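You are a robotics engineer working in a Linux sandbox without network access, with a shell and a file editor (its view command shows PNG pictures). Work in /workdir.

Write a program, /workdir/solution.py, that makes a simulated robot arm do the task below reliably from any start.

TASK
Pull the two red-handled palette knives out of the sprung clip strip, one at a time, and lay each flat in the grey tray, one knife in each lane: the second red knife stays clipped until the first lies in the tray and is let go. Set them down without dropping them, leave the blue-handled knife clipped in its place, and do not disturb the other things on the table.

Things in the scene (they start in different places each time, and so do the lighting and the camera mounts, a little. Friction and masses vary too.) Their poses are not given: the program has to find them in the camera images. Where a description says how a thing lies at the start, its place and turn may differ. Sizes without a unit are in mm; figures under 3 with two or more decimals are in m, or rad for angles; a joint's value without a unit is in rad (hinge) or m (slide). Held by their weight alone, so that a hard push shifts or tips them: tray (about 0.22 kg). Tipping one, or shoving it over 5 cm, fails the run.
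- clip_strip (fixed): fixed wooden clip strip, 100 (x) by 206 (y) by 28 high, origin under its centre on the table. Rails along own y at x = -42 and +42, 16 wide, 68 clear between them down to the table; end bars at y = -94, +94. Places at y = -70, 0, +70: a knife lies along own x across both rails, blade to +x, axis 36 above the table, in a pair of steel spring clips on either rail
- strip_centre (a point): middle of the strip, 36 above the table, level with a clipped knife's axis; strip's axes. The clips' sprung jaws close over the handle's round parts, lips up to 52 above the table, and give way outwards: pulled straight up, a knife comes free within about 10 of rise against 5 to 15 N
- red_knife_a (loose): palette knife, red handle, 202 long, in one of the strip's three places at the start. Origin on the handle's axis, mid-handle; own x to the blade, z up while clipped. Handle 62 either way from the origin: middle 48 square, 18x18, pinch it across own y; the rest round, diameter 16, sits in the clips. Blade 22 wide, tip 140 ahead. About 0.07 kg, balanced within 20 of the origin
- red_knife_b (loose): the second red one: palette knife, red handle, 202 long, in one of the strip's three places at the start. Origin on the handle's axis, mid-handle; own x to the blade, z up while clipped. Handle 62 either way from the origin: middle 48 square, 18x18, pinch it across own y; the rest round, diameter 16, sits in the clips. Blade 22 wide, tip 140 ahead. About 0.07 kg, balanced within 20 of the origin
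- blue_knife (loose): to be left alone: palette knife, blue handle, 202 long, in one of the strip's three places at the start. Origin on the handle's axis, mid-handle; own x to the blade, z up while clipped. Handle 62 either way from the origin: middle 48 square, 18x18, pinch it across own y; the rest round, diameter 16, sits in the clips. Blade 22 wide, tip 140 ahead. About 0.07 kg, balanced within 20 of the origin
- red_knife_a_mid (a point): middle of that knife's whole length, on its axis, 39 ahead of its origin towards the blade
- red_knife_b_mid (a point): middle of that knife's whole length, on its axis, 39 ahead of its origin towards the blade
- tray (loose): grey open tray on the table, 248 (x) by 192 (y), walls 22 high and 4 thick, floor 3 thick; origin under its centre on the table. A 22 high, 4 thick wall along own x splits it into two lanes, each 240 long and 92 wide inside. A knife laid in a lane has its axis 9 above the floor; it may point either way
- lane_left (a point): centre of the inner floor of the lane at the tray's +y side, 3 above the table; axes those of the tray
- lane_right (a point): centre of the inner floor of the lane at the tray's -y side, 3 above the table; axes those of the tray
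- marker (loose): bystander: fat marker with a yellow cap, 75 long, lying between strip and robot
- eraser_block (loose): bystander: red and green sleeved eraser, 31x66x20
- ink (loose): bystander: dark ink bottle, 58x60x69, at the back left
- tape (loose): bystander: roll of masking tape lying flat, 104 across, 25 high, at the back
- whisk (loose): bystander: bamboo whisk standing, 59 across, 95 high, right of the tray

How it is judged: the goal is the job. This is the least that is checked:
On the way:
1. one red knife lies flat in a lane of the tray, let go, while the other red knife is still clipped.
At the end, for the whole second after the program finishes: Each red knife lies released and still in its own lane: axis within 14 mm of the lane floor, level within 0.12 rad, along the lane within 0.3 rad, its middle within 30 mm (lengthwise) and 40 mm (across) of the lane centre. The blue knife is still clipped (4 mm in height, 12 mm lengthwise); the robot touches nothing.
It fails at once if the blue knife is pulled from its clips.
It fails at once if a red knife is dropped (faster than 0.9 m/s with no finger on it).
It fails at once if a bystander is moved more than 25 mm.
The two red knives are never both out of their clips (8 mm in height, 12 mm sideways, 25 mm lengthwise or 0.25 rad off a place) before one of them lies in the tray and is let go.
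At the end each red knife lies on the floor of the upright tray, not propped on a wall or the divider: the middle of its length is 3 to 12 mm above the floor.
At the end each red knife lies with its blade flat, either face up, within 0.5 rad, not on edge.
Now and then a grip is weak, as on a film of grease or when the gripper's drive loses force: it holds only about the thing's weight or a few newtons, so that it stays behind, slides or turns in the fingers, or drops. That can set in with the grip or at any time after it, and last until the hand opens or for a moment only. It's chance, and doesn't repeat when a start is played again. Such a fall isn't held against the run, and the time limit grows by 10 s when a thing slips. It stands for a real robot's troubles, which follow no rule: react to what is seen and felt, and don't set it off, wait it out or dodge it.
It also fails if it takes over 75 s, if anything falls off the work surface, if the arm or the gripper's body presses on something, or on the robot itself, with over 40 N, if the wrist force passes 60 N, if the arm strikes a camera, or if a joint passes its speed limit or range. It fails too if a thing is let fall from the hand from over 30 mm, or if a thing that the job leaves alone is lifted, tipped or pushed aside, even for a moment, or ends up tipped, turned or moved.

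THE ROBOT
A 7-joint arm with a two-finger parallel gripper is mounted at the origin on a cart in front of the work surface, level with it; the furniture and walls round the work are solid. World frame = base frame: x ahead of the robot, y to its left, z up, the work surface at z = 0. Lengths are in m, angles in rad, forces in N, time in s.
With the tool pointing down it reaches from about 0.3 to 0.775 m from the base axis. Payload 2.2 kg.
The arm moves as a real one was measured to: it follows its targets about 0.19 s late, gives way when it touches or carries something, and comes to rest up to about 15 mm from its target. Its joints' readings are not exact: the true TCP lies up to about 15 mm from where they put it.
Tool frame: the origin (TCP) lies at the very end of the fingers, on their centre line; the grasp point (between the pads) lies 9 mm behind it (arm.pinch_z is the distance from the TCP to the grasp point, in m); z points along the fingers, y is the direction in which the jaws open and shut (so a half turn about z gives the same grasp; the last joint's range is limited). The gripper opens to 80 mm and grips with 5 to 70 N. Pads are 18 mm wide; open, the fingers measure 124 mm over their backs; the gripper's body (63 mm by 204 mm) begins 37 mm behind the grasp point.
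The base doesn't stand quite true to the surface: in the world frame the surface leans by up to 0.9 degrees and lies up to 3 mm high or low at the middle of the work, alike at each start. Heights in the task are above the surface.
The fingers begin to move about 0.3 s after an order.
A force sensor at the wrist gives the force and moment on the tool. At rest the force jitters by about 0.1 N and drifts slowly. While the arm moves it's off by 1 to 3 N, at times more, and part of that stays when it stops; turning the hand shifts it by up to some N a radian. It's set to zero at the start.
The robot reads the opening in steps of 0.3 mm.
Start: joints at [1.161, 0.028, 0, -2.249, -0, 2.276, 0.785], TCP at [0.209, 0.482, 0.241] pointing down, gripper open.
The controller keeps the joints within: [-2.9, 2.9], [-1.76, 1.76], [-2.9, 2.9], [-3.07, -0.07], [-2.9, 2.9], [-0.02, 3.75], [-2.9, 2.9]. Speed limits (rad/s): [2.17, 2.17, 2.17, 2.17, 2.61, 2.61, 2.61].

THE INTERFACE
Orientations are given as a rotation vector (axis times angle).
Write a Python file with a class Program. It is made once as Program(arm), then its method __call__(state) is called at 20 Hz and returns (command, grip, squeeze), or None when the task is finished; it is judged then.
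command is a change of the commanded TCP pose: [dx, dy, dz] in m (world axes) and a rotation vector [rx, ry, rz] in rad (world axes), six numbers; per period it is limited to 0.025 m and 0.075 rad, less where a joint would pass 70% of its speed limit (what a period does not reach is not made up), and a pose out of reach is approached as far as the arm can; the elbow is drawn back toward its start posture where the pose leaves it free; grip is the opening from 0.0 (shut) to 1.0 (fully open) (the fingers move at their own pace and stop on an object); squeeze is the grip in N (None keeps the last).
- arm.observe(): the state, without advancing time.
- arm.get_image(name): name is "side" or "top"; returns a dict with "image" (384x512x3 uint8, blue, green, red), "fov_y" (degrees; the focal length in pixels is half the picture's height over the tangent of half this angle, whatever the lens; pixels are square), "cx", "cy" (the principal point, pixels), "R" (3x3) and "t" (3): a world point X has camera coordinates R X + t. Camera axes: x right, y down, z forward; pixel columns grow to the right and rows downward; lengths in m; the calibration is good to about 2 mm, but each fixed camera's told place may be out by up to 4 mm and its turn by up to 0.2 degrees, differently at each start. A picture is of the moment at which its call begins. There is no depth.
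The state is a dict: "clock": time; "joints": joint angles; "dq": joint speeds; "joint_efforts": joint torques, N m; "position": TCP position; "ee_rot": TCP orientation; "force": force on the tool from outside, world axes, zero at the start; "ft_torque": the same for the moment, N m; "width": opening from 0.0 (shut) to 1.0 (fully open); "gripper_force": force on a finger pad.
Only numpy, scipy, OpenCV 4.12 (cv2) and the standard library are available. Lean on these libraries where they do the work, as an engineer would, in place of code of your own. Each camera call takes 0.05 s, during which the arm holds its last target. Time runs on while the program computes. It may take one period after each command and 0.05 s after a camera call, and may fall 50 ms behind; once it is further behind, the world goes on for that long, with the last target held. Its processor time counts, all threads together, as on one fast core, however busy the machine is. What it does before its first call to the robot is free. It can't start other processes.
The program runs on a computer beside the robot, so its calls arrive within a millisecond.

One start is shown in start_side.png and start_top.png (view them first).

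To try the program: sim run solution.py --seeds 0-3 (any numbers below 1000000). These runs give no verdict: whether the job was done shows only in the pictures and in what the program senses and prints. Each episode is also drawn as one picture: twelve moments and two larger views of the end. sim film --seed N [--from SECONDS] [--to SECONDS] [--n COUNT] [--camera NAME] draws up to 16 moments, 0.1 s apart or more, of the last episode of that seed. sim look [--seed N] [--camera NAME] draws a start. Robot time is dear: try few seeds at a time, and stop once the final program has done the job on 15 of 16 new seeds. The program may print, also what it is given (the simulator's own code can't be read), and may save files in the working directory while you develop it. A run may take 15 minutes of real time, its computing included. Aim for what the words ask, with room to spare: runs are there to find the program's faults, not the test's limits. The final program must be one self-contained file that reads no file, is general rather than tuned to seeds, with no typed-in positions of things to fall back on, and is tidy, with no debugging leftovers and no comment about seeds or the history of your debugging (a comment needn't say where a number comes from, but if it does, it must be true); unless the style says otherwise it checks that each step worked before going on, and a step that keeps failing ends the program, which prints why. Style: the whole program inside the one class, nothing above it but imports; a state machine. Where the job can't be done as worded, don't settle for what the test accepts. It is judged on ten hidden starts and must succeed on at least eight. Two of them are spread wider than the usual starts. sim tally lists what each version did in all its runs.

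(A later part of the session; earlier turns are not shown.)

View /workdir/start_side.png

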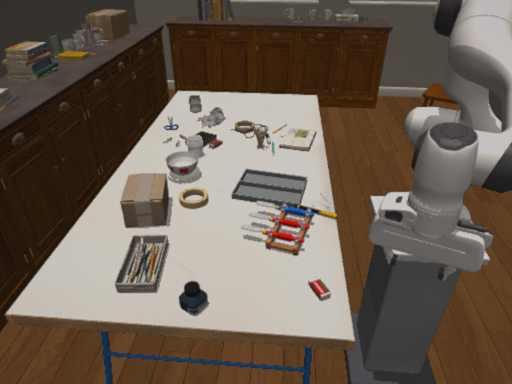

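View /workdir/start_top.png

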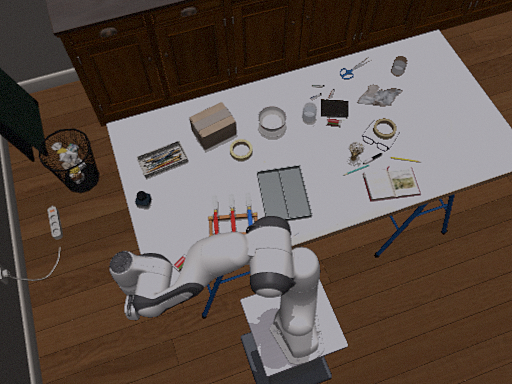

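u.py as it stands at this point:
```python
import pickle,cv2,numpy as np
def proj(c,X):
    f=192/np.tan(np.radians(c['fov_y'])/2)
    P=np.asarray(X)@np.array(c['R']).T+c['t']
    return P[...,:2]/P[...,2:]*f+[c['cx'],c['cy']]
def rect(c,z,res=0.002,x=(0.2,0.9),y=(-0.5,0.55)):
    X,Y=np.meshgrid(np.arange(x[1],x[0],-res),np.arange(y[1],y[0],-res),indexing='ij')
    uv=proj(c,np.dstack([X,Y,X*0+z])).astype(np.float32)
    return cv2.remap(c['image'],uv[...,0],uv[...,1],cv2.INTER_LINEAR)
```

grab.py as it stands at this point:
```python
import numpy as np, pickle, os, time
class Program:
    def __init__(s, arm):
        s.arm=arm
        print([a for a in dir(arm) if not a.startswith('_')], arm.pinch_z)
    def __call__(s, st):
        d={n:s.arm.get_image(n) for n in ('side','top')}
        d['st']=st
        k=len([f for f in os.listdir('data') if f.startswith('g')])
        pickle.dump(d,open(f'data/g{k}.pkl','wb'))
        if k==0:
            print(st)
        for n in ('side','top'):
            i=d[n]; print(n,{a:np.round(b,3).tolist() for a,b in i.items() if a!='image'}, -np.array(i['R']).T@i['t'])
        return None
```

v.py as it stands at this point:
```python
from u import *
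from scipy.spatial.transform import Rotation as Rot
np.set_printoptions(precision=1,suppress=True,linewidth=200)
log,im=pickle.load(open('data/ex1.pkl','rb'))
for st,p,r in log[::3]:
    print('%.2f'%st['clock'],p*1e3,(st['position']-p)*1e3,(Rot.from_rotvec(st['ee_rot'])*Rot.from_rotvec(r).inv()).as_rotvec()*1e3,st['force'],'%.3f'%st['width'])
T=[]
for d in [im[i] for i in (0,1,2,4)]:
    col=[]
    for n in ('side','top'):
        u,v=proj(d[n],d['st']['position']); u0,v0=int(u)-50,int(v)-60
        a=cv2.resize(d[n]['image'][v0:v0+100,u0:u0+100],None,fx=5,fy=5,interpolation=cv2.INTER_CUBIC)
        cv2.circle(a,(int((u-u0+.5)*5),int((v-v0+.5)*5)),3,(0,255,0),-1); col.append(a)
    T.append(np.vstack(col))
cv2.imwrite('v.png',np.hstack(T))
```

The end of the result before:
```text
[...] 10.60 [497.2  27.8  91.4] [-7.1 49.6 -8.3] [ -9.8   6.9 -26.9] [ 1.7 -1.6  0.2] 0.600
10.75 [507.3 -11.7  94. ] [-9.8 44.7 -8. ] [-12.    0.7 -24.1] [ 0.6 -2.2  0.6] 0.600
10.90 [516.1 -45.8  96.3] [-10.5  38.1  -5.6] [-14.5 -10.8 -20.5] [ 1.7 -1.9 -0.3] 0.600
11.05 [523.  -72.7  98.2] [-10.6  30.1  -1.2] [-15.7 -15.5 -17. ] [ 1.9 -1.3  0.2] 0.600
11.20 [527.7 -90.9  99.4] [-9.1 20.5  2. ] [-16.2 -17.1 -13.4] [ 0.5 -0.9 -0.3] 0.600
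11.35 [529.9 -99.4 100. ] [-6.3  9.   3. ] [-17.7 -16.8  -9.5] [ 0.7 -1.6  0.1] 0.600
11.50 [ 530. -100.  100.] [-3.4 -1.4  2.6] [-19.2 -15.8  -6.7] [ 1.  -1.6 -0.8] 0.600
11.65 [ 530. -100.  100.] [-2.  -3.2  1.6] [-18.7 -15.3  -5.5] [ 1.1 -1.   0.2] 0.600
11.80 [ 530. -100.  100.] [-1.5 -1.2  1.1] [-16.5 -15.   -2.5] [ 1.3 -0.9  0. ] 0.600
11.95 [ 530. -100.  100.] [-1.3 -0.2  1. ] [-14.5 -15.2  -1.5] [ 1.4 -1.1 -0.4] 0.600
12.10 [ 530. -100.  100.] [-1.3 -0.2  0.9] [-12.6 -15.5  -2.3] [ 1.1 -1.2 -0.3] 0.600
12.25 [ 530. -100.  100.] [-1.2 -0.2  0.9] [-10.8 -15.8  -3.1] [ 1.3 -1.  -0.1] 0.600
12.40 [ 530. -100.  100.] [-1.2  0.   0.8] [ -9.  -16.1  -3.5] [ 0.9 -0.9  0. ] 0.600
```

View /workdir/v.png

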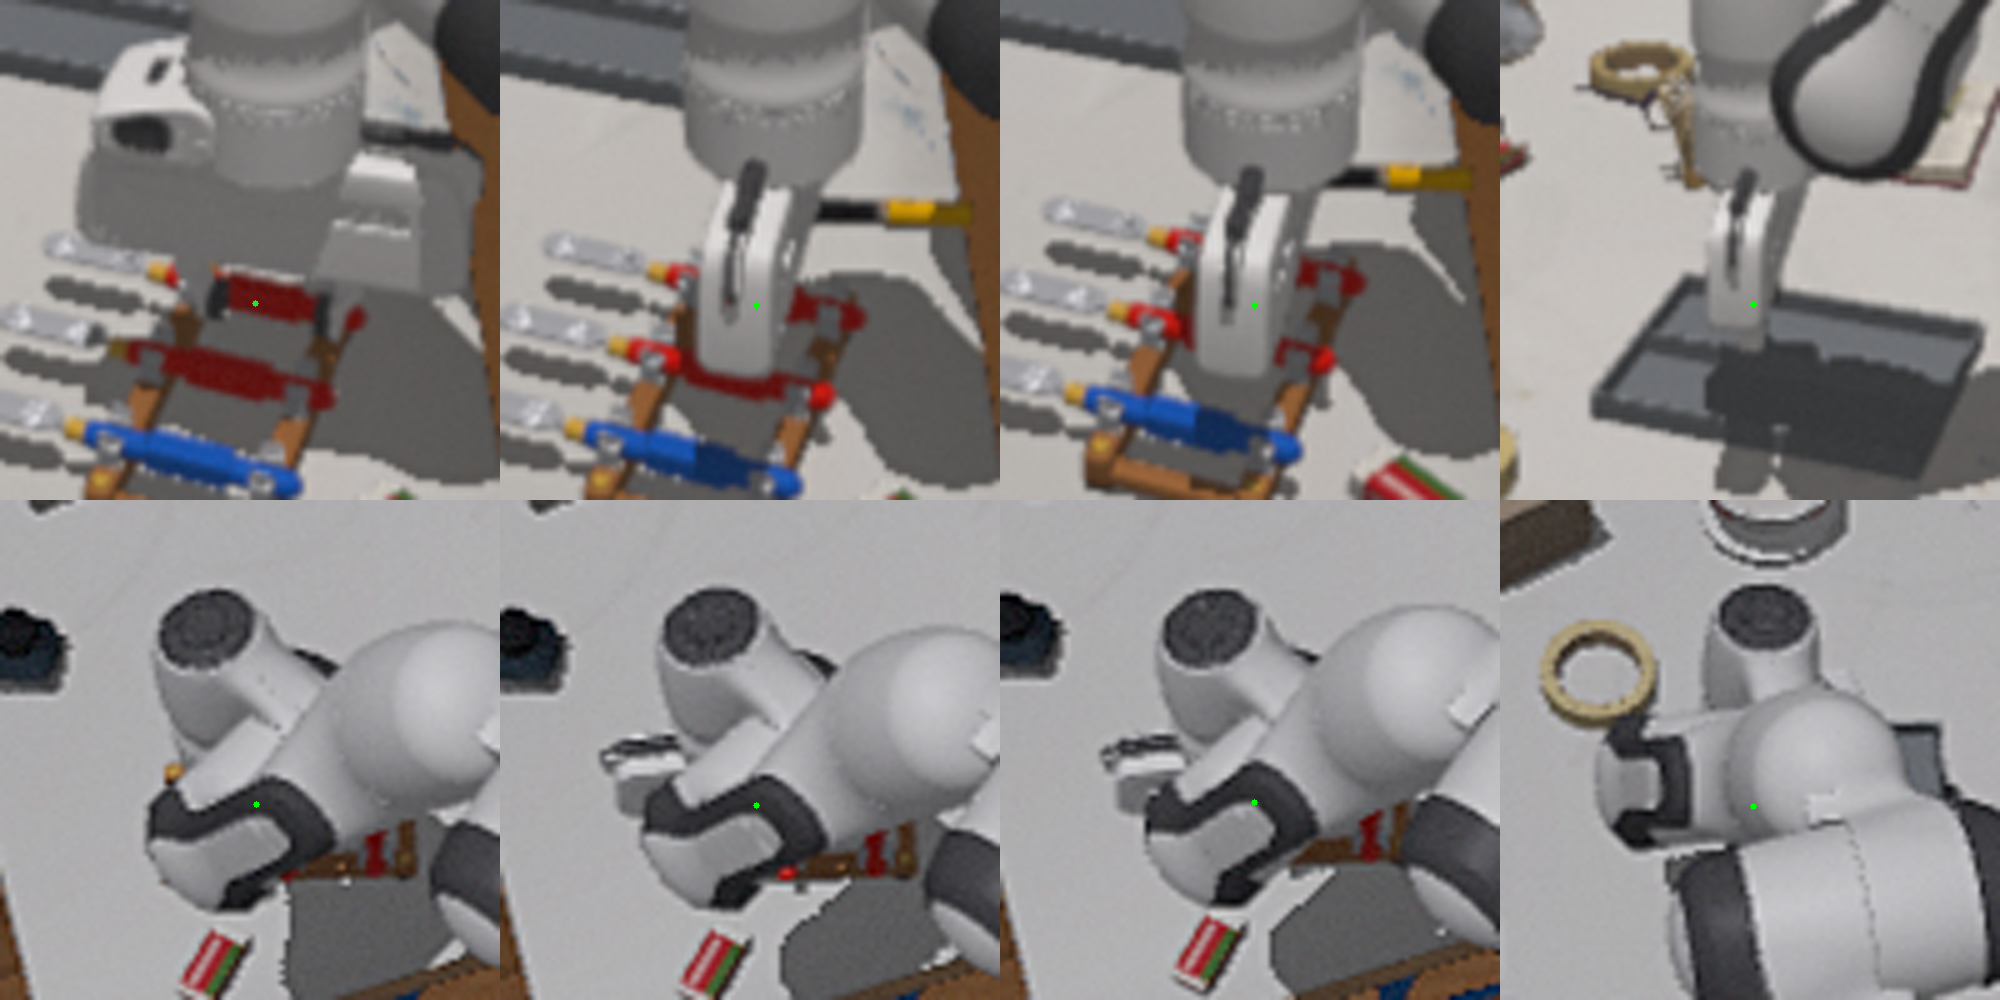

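```bash
cd /workdir; cat > v.py <<'E'
from u import *
C={0:(.55,-.14),1:(.61,-.29),3:(.61,-.35),4:(.64,-.27),6:(.6,-.15),7:(.5,-.2),9:(.6,-.15),11:(.55,-.35)}
T=[]
for k,c in C.items():
    d=pickle.load(open(f'data/g{k}.pkl','rb'))
    col=[]
    for n in ('side','top'):
        u,v=proj(d[n],[*c,0]); h=60 if n=='side' else 90; u0,v0=int(u)-50,int(v)-h//2
        col.append(cv2.resize(d[n]['image'][v0:v0+h,u0:u0+100],None,fx=5,fy=5,interpolation=cv2.INTER_CUBIC))
    T.append(np.vstack(col))
cv2.imwrite('v.png',np.vstack([np.hstack(T[:4]),np.hstack(T[4:])]))
log,im=pickle.load(open('data/ex1.pkl','rb'))
d=im[0];u,v=proj(d['side'],d['st']['position']);print(u,v,d['st']['joints'],d['st']['position'])
print(d['side']['image'][int(v)-9:int(v)+7,int(u)-14:int(u)+20].max(2))
E
python3 -c "
import numpy as np;np.set_printoptions(linewidth=250);exec(open('v.py').read())"
```

View /workdir/v.png

```text
290.6985018867378 249.26144171639737 [ 0.69390441  0.25570087 -0.12868464 -2.3806898   0.05523929  2.62245313 -0.05932927] [0.42691861 0.26648854 0.10245919]
[[106 105 106 106 105 107 107 106 105 106 105 105 105 106 106 107 106 106 105 108 107 107 107 108 108 108 108 113 128 129 129 127 129 128]
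 [104 106 107 106 104 110 120 109 104 114 109 110 110 108 106 106 105 106 105 106 105 107 106 107 106 106 107 113 126 129 127 127 128 127]
 [105 106 107 106 102 107 123 133 140 165 150 152 149 135 124 120 112 110 110 108 106 106 105 105 105 107 112 121 127 127 125 127 128 128]
 [106 104 105 103 103 103 122 152 155 162 126 126 131 135 152 158 164 151 150 136 126 123 114 110 110 104 111 123 125 125 126 128 126 128]
 [112 105 104 103 102 102 102 102 104 106  94  94 102 107 120 125 133 138 149 163 173 173 166 150 140 107 114 110 113 114 117 120 121 123]
 [160 118 105 104 102 100  84  50  48  59  85  90  91  91  93  93  97 103 112 124 137 144 139 122 114  97 101  97  96  94  96 104 110 111]
 [138 116 107 107 104  96  63  42  37  55  85  96  94  91  93  91  90  92  92  93  96 102  98  93  93  91  93  92  90  87  88 100 107 105]
 [108 102 103 107 103  84  49  37  43  59  92  95  97  97  96  96  94  92  92  89  91  93  91  91  91  90  88  79  69  73  83  99 105 104]
 [104  98  98 104 102  73  42  37  37  55  88  97  95  96  97  95  97  95  96  95  96  93  92  92  92  93  89  71  47  52  74  96 100 105]
 [122 101  89 101  99  62  40  38  37  56  91  95  96  95  95  96  96  97  97  96  95  95  96  95  96  96  89  60  39  49  80  96 103 107]
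 [136 118  82  94  97  57  40  39  45  73  93  94  95  94  94  96  95  95  95  96  95  96  96  95  97  99  88  49  39  55  89 103 106 105]
 [101  91  77  93  97  58  40  42  79 120  96  90  92  92  93  94  94  95  94  94  94  94  94  96  96  95  79  41  39  63 100 106 107 103]
 [ 70  69  71  81  86  70  52  51  69 102  93  91  90  91  91  92  91  92  92  94  95  94  94  95  93  93  74  43  39  61  98 106 103  99]
 [ 67  69  69  72  77  86  83  80  82  90  92  90  92  92  92  91  92  91  91  92  92  91  91  90  88  84  71  38  42  59  95 104 101  96]
 [ 69  68  70  71  80  91  92  91  91  91  91  92  90  91  90  89  90  91  90  93  92  92  92  91  92  89  72  41  39  63 100 106  95  91]
 [ 67  70  69  74  86  93  92  91  91  89  90  90  90  91  90  90  91  93  92  91  91  91  92  92  92  88  68  44  42  68 103 103  87  75]]
```

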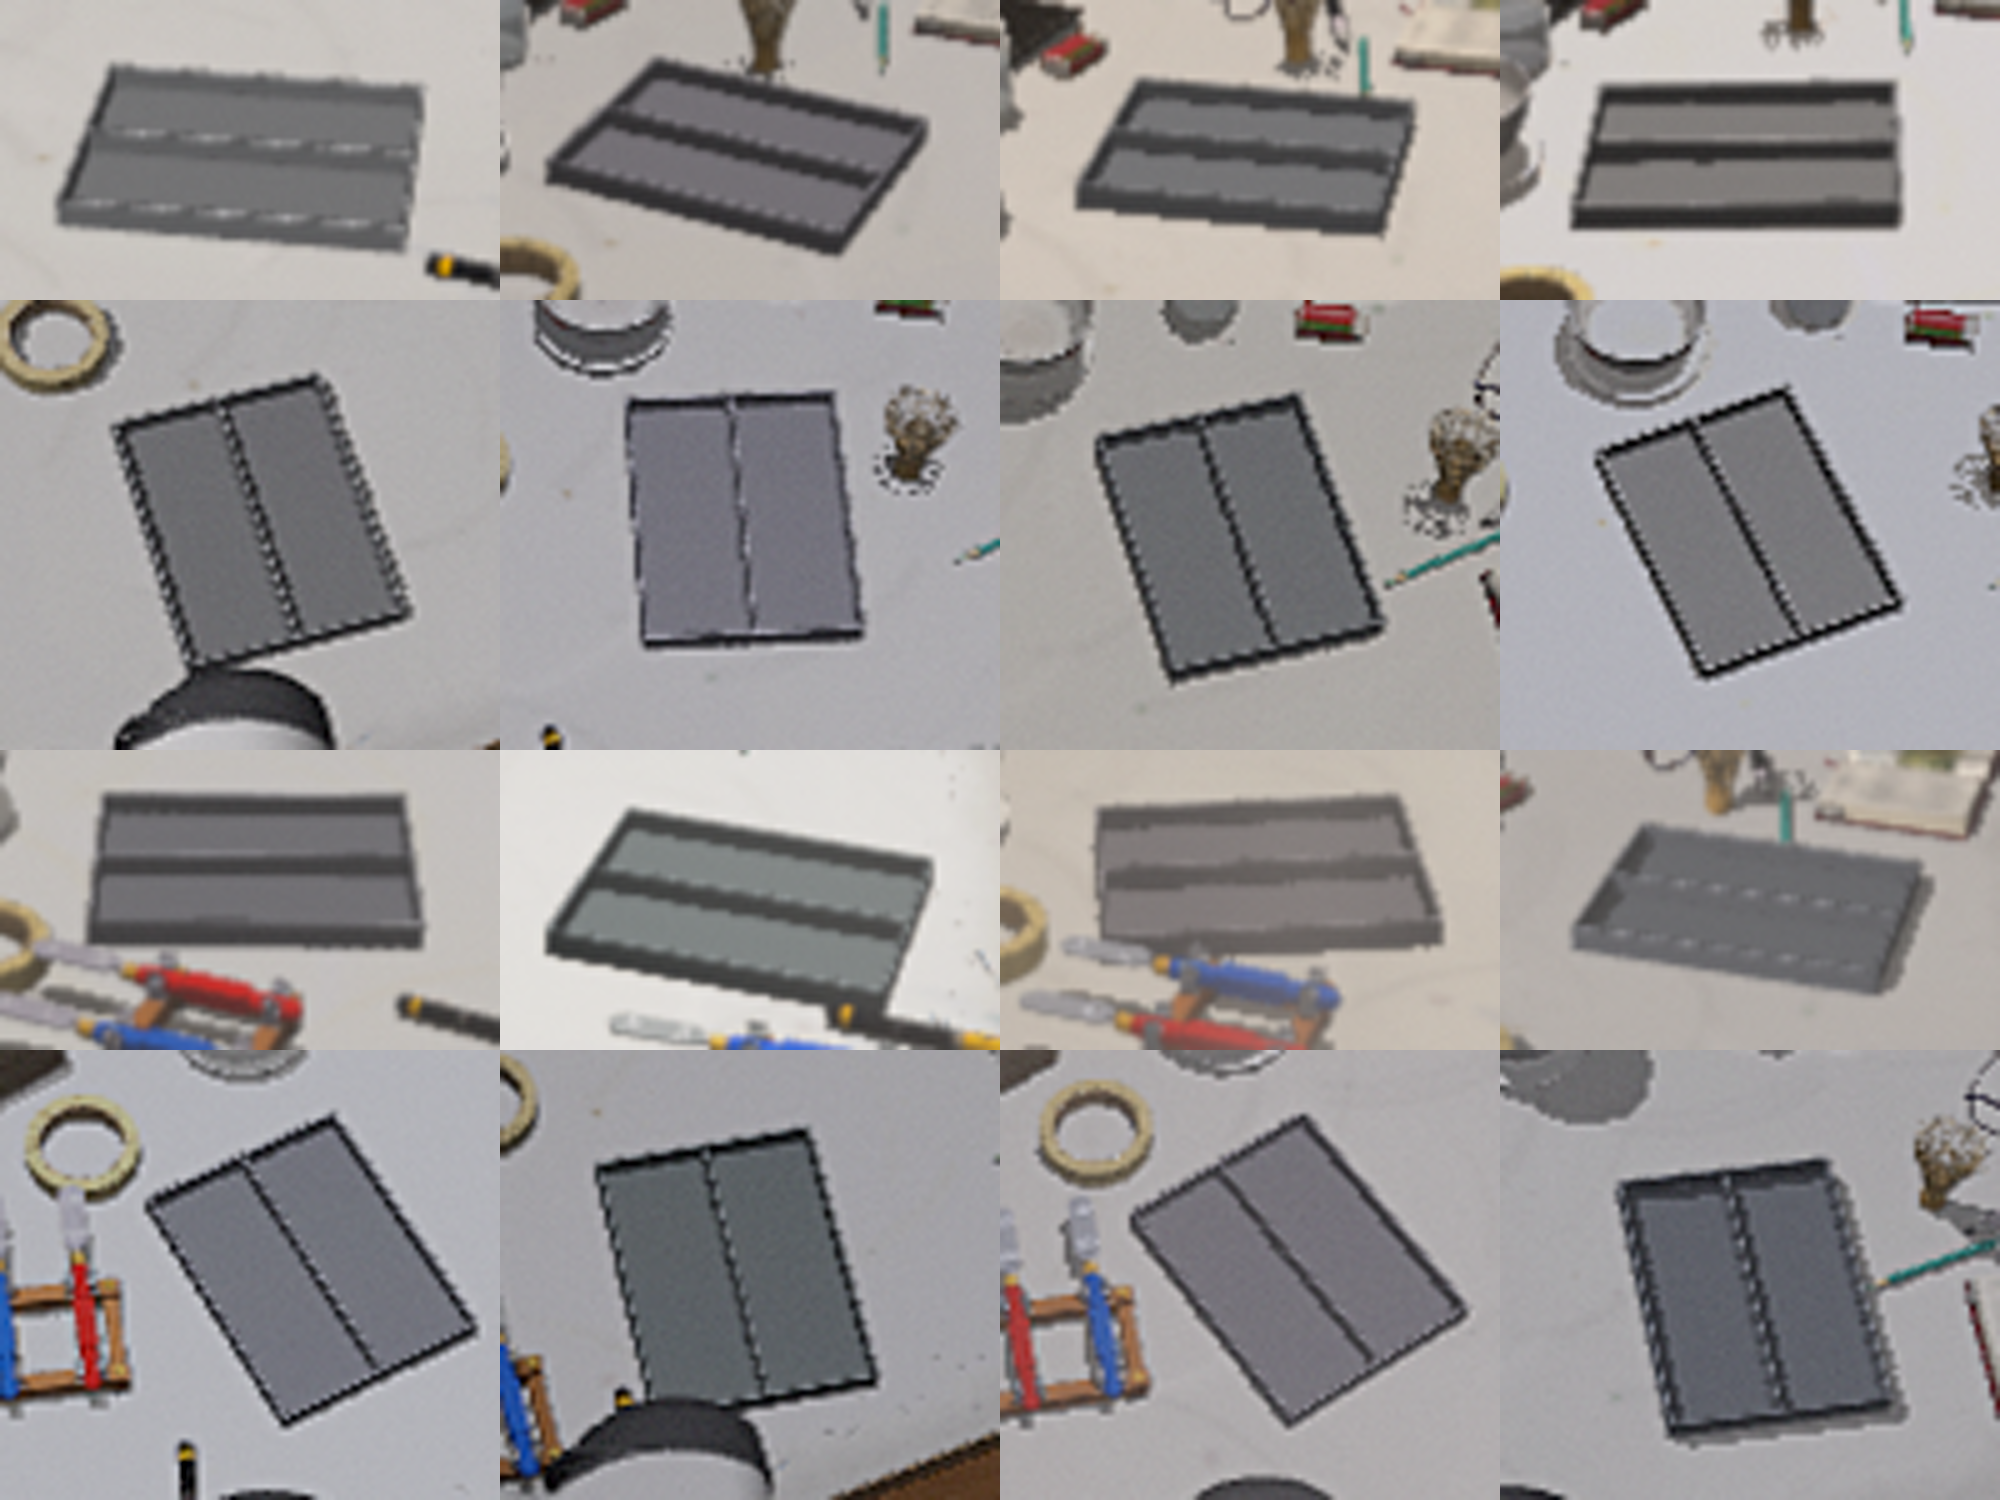

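```bash
cd /workdir; cat > vision_part.py <<'E'
    # ------------------------------------------------------------------ geometry

    @staticmethod
    def _turn(yaw):
        return Rotation.from_rotvec([0.0, 0.0, yaw])

    @staticmethod
    def _heading(yaw, pitch=0.0):
        """Unit vector with the given bearing and rise."""
        return np.array([np.cos(yaw) * np.cos(pitch), np.sin(yaw) * np.cos(pitch), np.sin(pitch)])

    @staticmethod
    def _wrap(angle, period=2 * np.pi):
        return (angle + period / 2) % period - period / 2

    @staticmethod
    def _pass_line(eye, rays, origin, axis):
        """Where along a line each ray passes it, and at what distance."""
        normal = np.cross(rays, axis)
        size = np.maximum(np.sum(normal ** 2, axis=1), 1e-9)
        along = -np.cross(normal, rays) @ (origin - eye) / size
        return along, np.abs(normal @ (origin - eye)) / np.sqrt(size)

    def _arm_capsules(self):
        """The arm and hand as (end, end, radius) capsules, to tell what they hide from a camera."""
        frame, joints = np.eye(4), []
        for (a, d, alpha), q in zip(self.LINKS, self.sensed["joints"]):
            link = np.eye(4)
            link[:3, :3] = Rotation.from_euler("XZ", [alpha, q]).as_matrix()
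            link[:3, 3] = a, -d * np.sin(alpha), d * np.cos(alpha)
            frame = frame @ link
            joints.append(frame[:3, 3])
        tcp, rot = self._hand()
        chain = [np.zeros(3), joints[0], joints[2], joints[3], joints[4], joints[6]]
        capsules = [(p, q, 0.105) for p, q in zip(chain, chain[1:])]
        capsules.append((joints[6], tcp + rot.apply([0, 0, -0.13]), 0.055))
        for back, half, radius in ((0.01, 0.015, 0.015), (0.035, 0.02, 0.02), (0.068, 0.078, 0.037), (0.095, 0.078, 0.037)):
            capsules.append((*(tcp + rot.apply([[0, -half, -back], [0, half, -back]])), radius))
        return capsules

    # ------------------------------------------------------------------ pictures

    def _view(self, name):
        """A picture with its camera's geometry and the colour maps used below."""
        shot = self.arm.get_image(name)
        image = shot["image"].astype(np.float32)
        blue, green, red = cv2.split(image)
        rot, shift = np.array(shot["R"]), np.array(shot["t"])
        value = image.max(axis=2)
        level = np.maximum(value, 40.0)
        return {
            "R": rot, "t": shift, "eye": -rot.T @ shift, "centre": np.array([shot["cx"], shot["cy"]]),
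            "focal": image.shape[0] / 2 / np.tan(np.radians(shot["fov_y"]) / 2),
            "value": value,
            "chroma": (value - image.min(axis=2)) / level,
            "red": np.clip((np.minimum(red - green, red - 2 * green + blue) / level - 0.06) / 0.5, 0, 1),
            "blue": np.clip(((blue - np.maximum(green, red)) / level - 0.08) / 0.3, 0, 1),
            "brass": np.clip(((green - blue - 0.5 * np.abs(red - green)) / level - 0.1) / 0.2, 0, 1),
            "capsules": self._arm_capsules(),
        }

    @staticmethod
    def _project(view, points):
        local = np.asarray(points) @ view["R"].T + view["t"]
        return local[..., :2] / local[..., 2:] * view["focal"] + view["centre"]

    def _sample(self, view, image, points):
        """Values of a map where the world points appear (zero outside the picture)."""
        pixels = np.atleast_2d(self._project(view, points)).astype(np.float32)
        pixels = pixels.reshape(-1, *pixels.shape[-2:])
        return cv2.remap(image, pixels, None, cv2.INTER_LINEAR).reshape(np.shape(points)[:-1])

    def _patch(self, view, points, margin):
        """Rows, columns and rays of the pixels round some world points that the robot does not hide."""
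        inside = np.zeros(view["value"].shape, np.uint8)
        hull = cv2.convexHull(np.round(self._project(view, points)).astype(np.int32))
        cv2.fillConvexPoly(inside, hull, 1)
        cv2.polylines(inside, [hull], True, 1, 2 * margin)
        rows, cols = np.nonzero(inside)
        rays = np.c_[(np.c_[cols, rows] - view["centre"]) / view["focal"], np.ones(len(rows))] @ view["R"]
        rays /= np.linalg.norm(rays, axis=1, keepdims=True)
        seen = np.ones(len(rays), bool)
        for start, end, radius in view["capsules"]:
            length = np.linalg.norm(end - start)
            along, _ = self._pass_line(view["eye"], rays, start, (end - start) / length)
            nearest = start + np.clip(along / length, 0, 1)[:, None] * (end - start)
            seen &= np.linalg.norm(np.cross(nearest - view["eye"], rays), axis=1) > radius
        return rows[seen], cols[seen], rays[seen]

    def _plan_grid(self, yaw, height):
        """World points of a level grid over the arm's reach, its rows stepping along the given bearing."""
        steps = np.arange(-self.SEARCH_RADIUS, self.SEARCH_RADIUS, self.CELL)
        ahead, left = self._heading(yaw), self._heading(yaw + np.pi / 2)
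        return [np.mean(self.REACH), 0, height] + steps[:, None, None] * ahead + steps[None, :, None] * left

    def _box_mean(self, plan, length, width):
        return cv2.blur(plan, (2 * round(width / self.CELL / 2) + 1, 2 * round(length / self.CELL / 2) + 1))

    def _box_contrast(self, plan, length, width, rim):
        """Mean of a plan view over a rectangle less its mean over the rim round it."""
        inner = self._box_mean(plan, length, width)
        outer = self._box_mean(plan, length + 2 * rim, width + 2 * rim)
        share = length * width / ((length + 2 * rim) * (width + 2 * rim))
        return (inner - outer) / (1 - share)

    def _search(self, height, score):
        """Best (score, point, bearing) of score(grid) over all places in reach and all bearings."""
        best = (-np.inf, None, None)
        for yaw in np.radians(np.arange(-90, 90, 6)):
            grid = self._plan_grid(yaw, height)
            radius = np.hypot(grid[..., 0], grid[..., 1])
            scores = np.where((radius > self.REACH[0]) & (radius < self.REACH[1]), score(grid), -np.inf)
            cell = np.unravel_index(np.argmax(scores), scores.shape)
            if scores[cell] > best[0]:
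                best = (scores[cell], grid[cell], yaw)
        return best

    # ------------------------------------------------------------------ finding things

    def _handle_cover(self, view, rays, origin, axis):
        """How much of each pixel a knife's handle and its brass ferrule cover."""
        along, aside = self._pass_line(view["eye"], rays, origin, axis)
        blur = 0.45 * np.linalg.norm(origin - view["eye"]) / view["focal"]
        radius = 0.008 + 0.004 * expit((0.024 - np.abs(along)) / blur)
        handle = expit((radius - aside) / blur) * expit((self.HANDLE - np.abs(along)) / blur)
        ferrule = expit((0.007 - aside) / blur) * expit((0.007 - np.abs(along - self.FERRULE)) / blur)
        return handle, ferrule

    def _fit_handles(self, views, colours, poses, guess, spread, margin=5):
        """Fit the parameters of poses(parameters) -> [(origin, axis), ...] to the handles' colours.

        Returns the parameters, and for each handle the share of its unhidden outline that has its colour."""
        guess, spread = np.array(guess, float), np.array(spread, float)
        patches = []
        for view in views:
            for index, (origin, axis) in enumerate(poses(guess)):
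                rows, cols, rays = self._patch(view, origin + np.outer([-0.07, 0.08], axis), margin)
                patches.append((view, index, rays, view[colours[index]][rows, cols], view["brass"][rows, cols]))

        def misfit(steps):
            knives, parts = poses(guess + steps * spread), [0.5 * steps]
            for view, index, rays, colour, brass in patches:
                handle, ferrule = self._handle_cover(view, rays, *knives[index])
                parts += [handle - colour, 0.7 * (ferrule - brass)]
            return np.concatenate(parts)

        found = guess + spread * least_squares(misfit, np.zeros(len(guess)), xtol=1e-2, ftol=1e-4, max_nfev=25).x
        knives = poses(found)
        match, area = np.zeros(len(knives)), np.zeros(len(knives))
        for view, index, rays, colour, _ in patches:
            handle = self._handle_cover(view, rays, *knives[index])[0]
            match[index] += handle @ colour
            area[index] += handle @ handle
        return found, match / np.maximum(area, 10.0)

    def _blade_bearing(self, view, origins, yaw):
        """Of a bearing and its reverse, the one that has the brass ferrules ahead of the handles."""
        ahead = np.outer(self.FERRULE + np.linspace(-0.006, 0.006, 5), self._heading(yaw))
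        brass = [self._sample(view, view["brass"], np.array(origins)[:, None] + sign * ahead).sum() for sign in (1, -1)]
        return yaw if brass[0] >= brass[1] else self._wrap(yaw + np.pi)

    def _find_strip(self, views):
        """Origins of the three clipped knives, their colours and their bearing, or None."""
        side = views[0]
        cells = round(self.PITCH / self.CELL)

        def row_of_three(grid):
            red, blue = (self._box_contrast(self._sample(side, side[colour], grid), 2 * self.HANDLE, 0.02, 0.015)
                         for colour in ("red", "blue"))
            reds, blues = ([np.roll(bars, k * cells, axis=1) for k in (-1, 0, 1)] for bars in (red, blue))
            return np.max([sum(reds) - reds[k] + blues[k] for k in range(3)], axis=0)

        def places(pose):
            return [(pose[:3] + k * self.PITCH * self._heading(pose[3] + np.pi / 2), self._heading(pose[3]))
                    for k in (-1, 0, 1)]

        _, centre, yaw = self._search(self.CLIPPED_AXIS, row_of_three)
        pose = np.r_[centre, self._blade_bearing(side, [origin for origin, _ in places(np.r_[centre, yaw])], yaw)]
        blueness = [self._sample(side, side["blue"], origin + np.outer(np.linspace(-0.03, 0.03, 7), axis)).sum()
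                    for origin, axis in places(pose)]
        colours = ["blue" if k == np.argmax(blueness) else "red" for k in range(3)]
        pose, match = self._fit_handles(views, colours, places, pose, [0.01, 0.01, 0.003, 0.1])
        return ([origin for origin, _ in places(pose)], colours, pose[3]) if match.min() > 0.45 else None

    def _tray_map(self, view):
        """One where a pixel is grey and clearly darker than the table, else zero."""
        table = np.median(self._sample(view, view["value"], self._plan_grid(0.0, 0.0)[::8, ::8])[12:24, 8:28])
        dark = np.clip((0.92 - view["value"] / table) / 0.25, 0, 1)
        return (dark * np.clip((0.45 - view["chroma"]) / 0.15, 0, 1)).astype(np.float32)

    def _fit_tray(self, views, guess):
        """Fit the tray's outline; returns x, y, z and bearing, or None if the outline is not there."""
        corners = np.array([[x, y, z] for x in (-0.5, 0.5) for y in (-0.5, 0.5) for z in (0, 1)]) * self.TRAY
        guess, spread = np.array(guess), np.array([0.01, 0.01, 0.001, 0.1])
        patches = []
        for view in views:
            rows, cols, _ = self._patch(view, guess[:3] + self._turn(guess[3]).apply(corners), 6)
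            patches.append((view, np.c_[cols, rows], self._tray_map(view)[rows, cols]))

        def misfit(steps):
            pose, parts = guess + steps * spread, [steps]
            for view, pixels, grey in patches:
                edges = ConvexHull(self._project(view, pose[:3] + self._turn(pose[3]).apply(corners))).equations
                parts.append(expit(-(pixels @ edges[:, :2].T + edges[:, 2]).max(axis=1) / 0.6) - grey)
            return np.concatenate(parts)

        fit = least_squares(misfit, np.zeros(4), xtol=1e-2, ftol=1e-4, max_nfev=25)
        return guess + fit.x * spread if np.mean(np.abs(fit.fun)) < 0.25 else None

    def _find_tray(self, views):
        side, grey = views[0], self._tray_map(views[0])
        _, centre, yaw = self._search(
            self.TRAY[2] / 2, lambda grid: self._box_contrast(self._sample(side, grey, grid), *self.TRAY[:2], 0.03))
        return self._fit_tray(views, [centre[0], centre[1], 0.0, yaw])
E
cat > head0.py <<'E'
import cv2
import numpy as np
from scipy.optimize import least_squares
from scipy.spatial import ConvexHull
from scipy.spatial.transform import Rotation
from scipy.special import expit
class Program:
    LINKS=((0,0.333,0),(0,0,-np.pi/2),(0,0.316,np.pi/2),(0.0825,0,np.pi/2),(-0.0825,0.384,-np.pi/2),(0,0,np.pi/2),(0.088,0,np.pi/2))
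    REACH=(0.3,0.8); SEARCH_RADIUS=0.7; CELL=0.005; HANDLE=0.062; FERRULE=0.069; PITCH=0.07; CLIPPED_AXIS=0.036
    TRAY=np.array([0.248,0.192,0.022])
    def _hand(self): return self.sensed['position'],Rotation.from_rotvec(self.sensed['ee_rot'])
E
cat head0.py vision_part.py > vis0.py
cat > t.py <<'E'
from u import *
import time,sys
from vis0 import *
np.set_printoptions(precision=1,suppress=True,linewidth=200)
class A:
    def get_image(s,n): return s.d[n]
T=[]
for k in range(12):
    a=A(); a.d=pickle.load(open(f'data/g{k}.pkl','rb'))
    p=Program(); p.arm=a; p.sensed=a.d['st']
    t=time.process_time(); V=[p._view(n) for n in ('side','top')]
    s=p._find_strip(V); t1=time.process_time(); tr=p._find_tray(V); t2=time.process_time()
    print(k,'%.2f %.2f'%(t1-t,t2-t1),s[0][1]*1e3,s[1],round(s[2],3),tr*1e3, 'side-top',(p._fit_tray(V[:1],tr)-p._fit_tray(V[1:],tr))*1e3)
    col=[]
    for n in ('side','top'):
        im=rect(a.d[n],0.022,0.00125,(0.35,0.8),(-0.55,0.45)); f=lambda P:(int((0.45-P[1])/.00125),int((0.8-P[0])/.00125))
        c=[tr[:3]+p._turn(tr[3]).apply([x*.124,y*.096,0]) for x,y in((1,1),(1,-1),(-1,-1),(-1,1))]
        cv2.polylines(im,[np.array([f(q) for q in c])],True,(0,255,0),1)
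        for sg in (1,-1):
            c=[tr[:3]+p._turn(tr[3]).apply([-.039+x*.0315,sg*.048+y*.102,0]) for x,y in((1,1),(1,-1),(-1,-1),(-1,1))]
            cv2.polylines(im,[np.array([f(q) for q in c])],True,(255,0,255),1)
        col.append(im)
    T.append(col[1])
cv2.imwrite('v.png',np.vstack([np.hstack(T[i:i+3]) for i in (0,3,6,9)]))
E
python3 t.py
```

View /workdir/v.png

```text
0 0.29 0.16 [505.1 264.9  31.6] ['blue', 'red', 'red'] -0.247 [ 555.1 -140.2   -6.9  -90.2] side-top [ 0.6  7.8 -0.9 -9. ]
1 0.24 0.13 [469.6 152.   37.5] ['blue', 'red', 'red'] 0.048 [ 621.1 -280.     0.1 -303.4] side-top [ 1.  -0.5  0.3 -5.5]
2 0.24 0.13 [439.6 244.4  31.7] ['red', 'red', 'blue'] -0.294 [ 503.6 -171.4   -6.1 -285.9] side-top [-4.   7.1 -0.5  6.7]
3 0.24 0.13 [443.3 305.3  44.6] ['red', 'blue', 'red'] 0.276 [ 606.  -330.6    1.6 -134.6] side-top [ 6.2 -4.1  0.  -0.1]
4 0.23 0.13 [435.4 313.   36.5] ['red', 'red', 'blue'] -0.125 [ 643.9 -258.8   -2.1   23.4] side-top [6.5 0.8 0.1 3.9]
5 0.23 0.13 [470.  236.1  35.1] ['blue', 'red', 'red'] -0.081 [ 533.6 -232.9   -2.5   74.9] side-top [-2.4  2.9 -0.3 -8.1]
6 0.23 0.13 [621.8  72.   31.5] ['red', 'blue', 'red'] -0.258 [ 600.1 -196.5   -5.   111.3] side-top [11.9  2.6 -0.1  9.4]
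7 0.24 0.14 [458.9 110.1  40.3] ['blue', 'red', 'red'] -0.164 [ 506.1 -181.4   -0.2 -206.8] side-top [-3.5  0.9 -0.2 -7.4]
8 0.24 0.13 [499.6 174.   45.8] ['blue', 'red', 'red'] 0.171 [ 570.  -220.6    1.8  242.8] side-top [ 5.5 -5.2  0.1 -0.1]
9 0.24 0.13 [598.7  68.3  34.6] ['blue', 'red', 'red'] -0.215 [ 596.7 -183.5   -3.8  207.9] side-top [ 3.5  2.8 -0.1  3.5]
10 0.24 0.14 [586.8 107.7  28.1] ['red', 'red', 'blue'] 0.169 [ 645.  -218.4   -6.7 -132.4] side-top [-3.2  9.4 -0.3  8. ]
11 0.26 0.14 [423.  289.4  25. ] ['red', 'blue', 'red'] -0.282 [ 534.8 -341.4   -3.3 -174.5] side-top [ 18.6   1.4  -0.3 -12.7]
```

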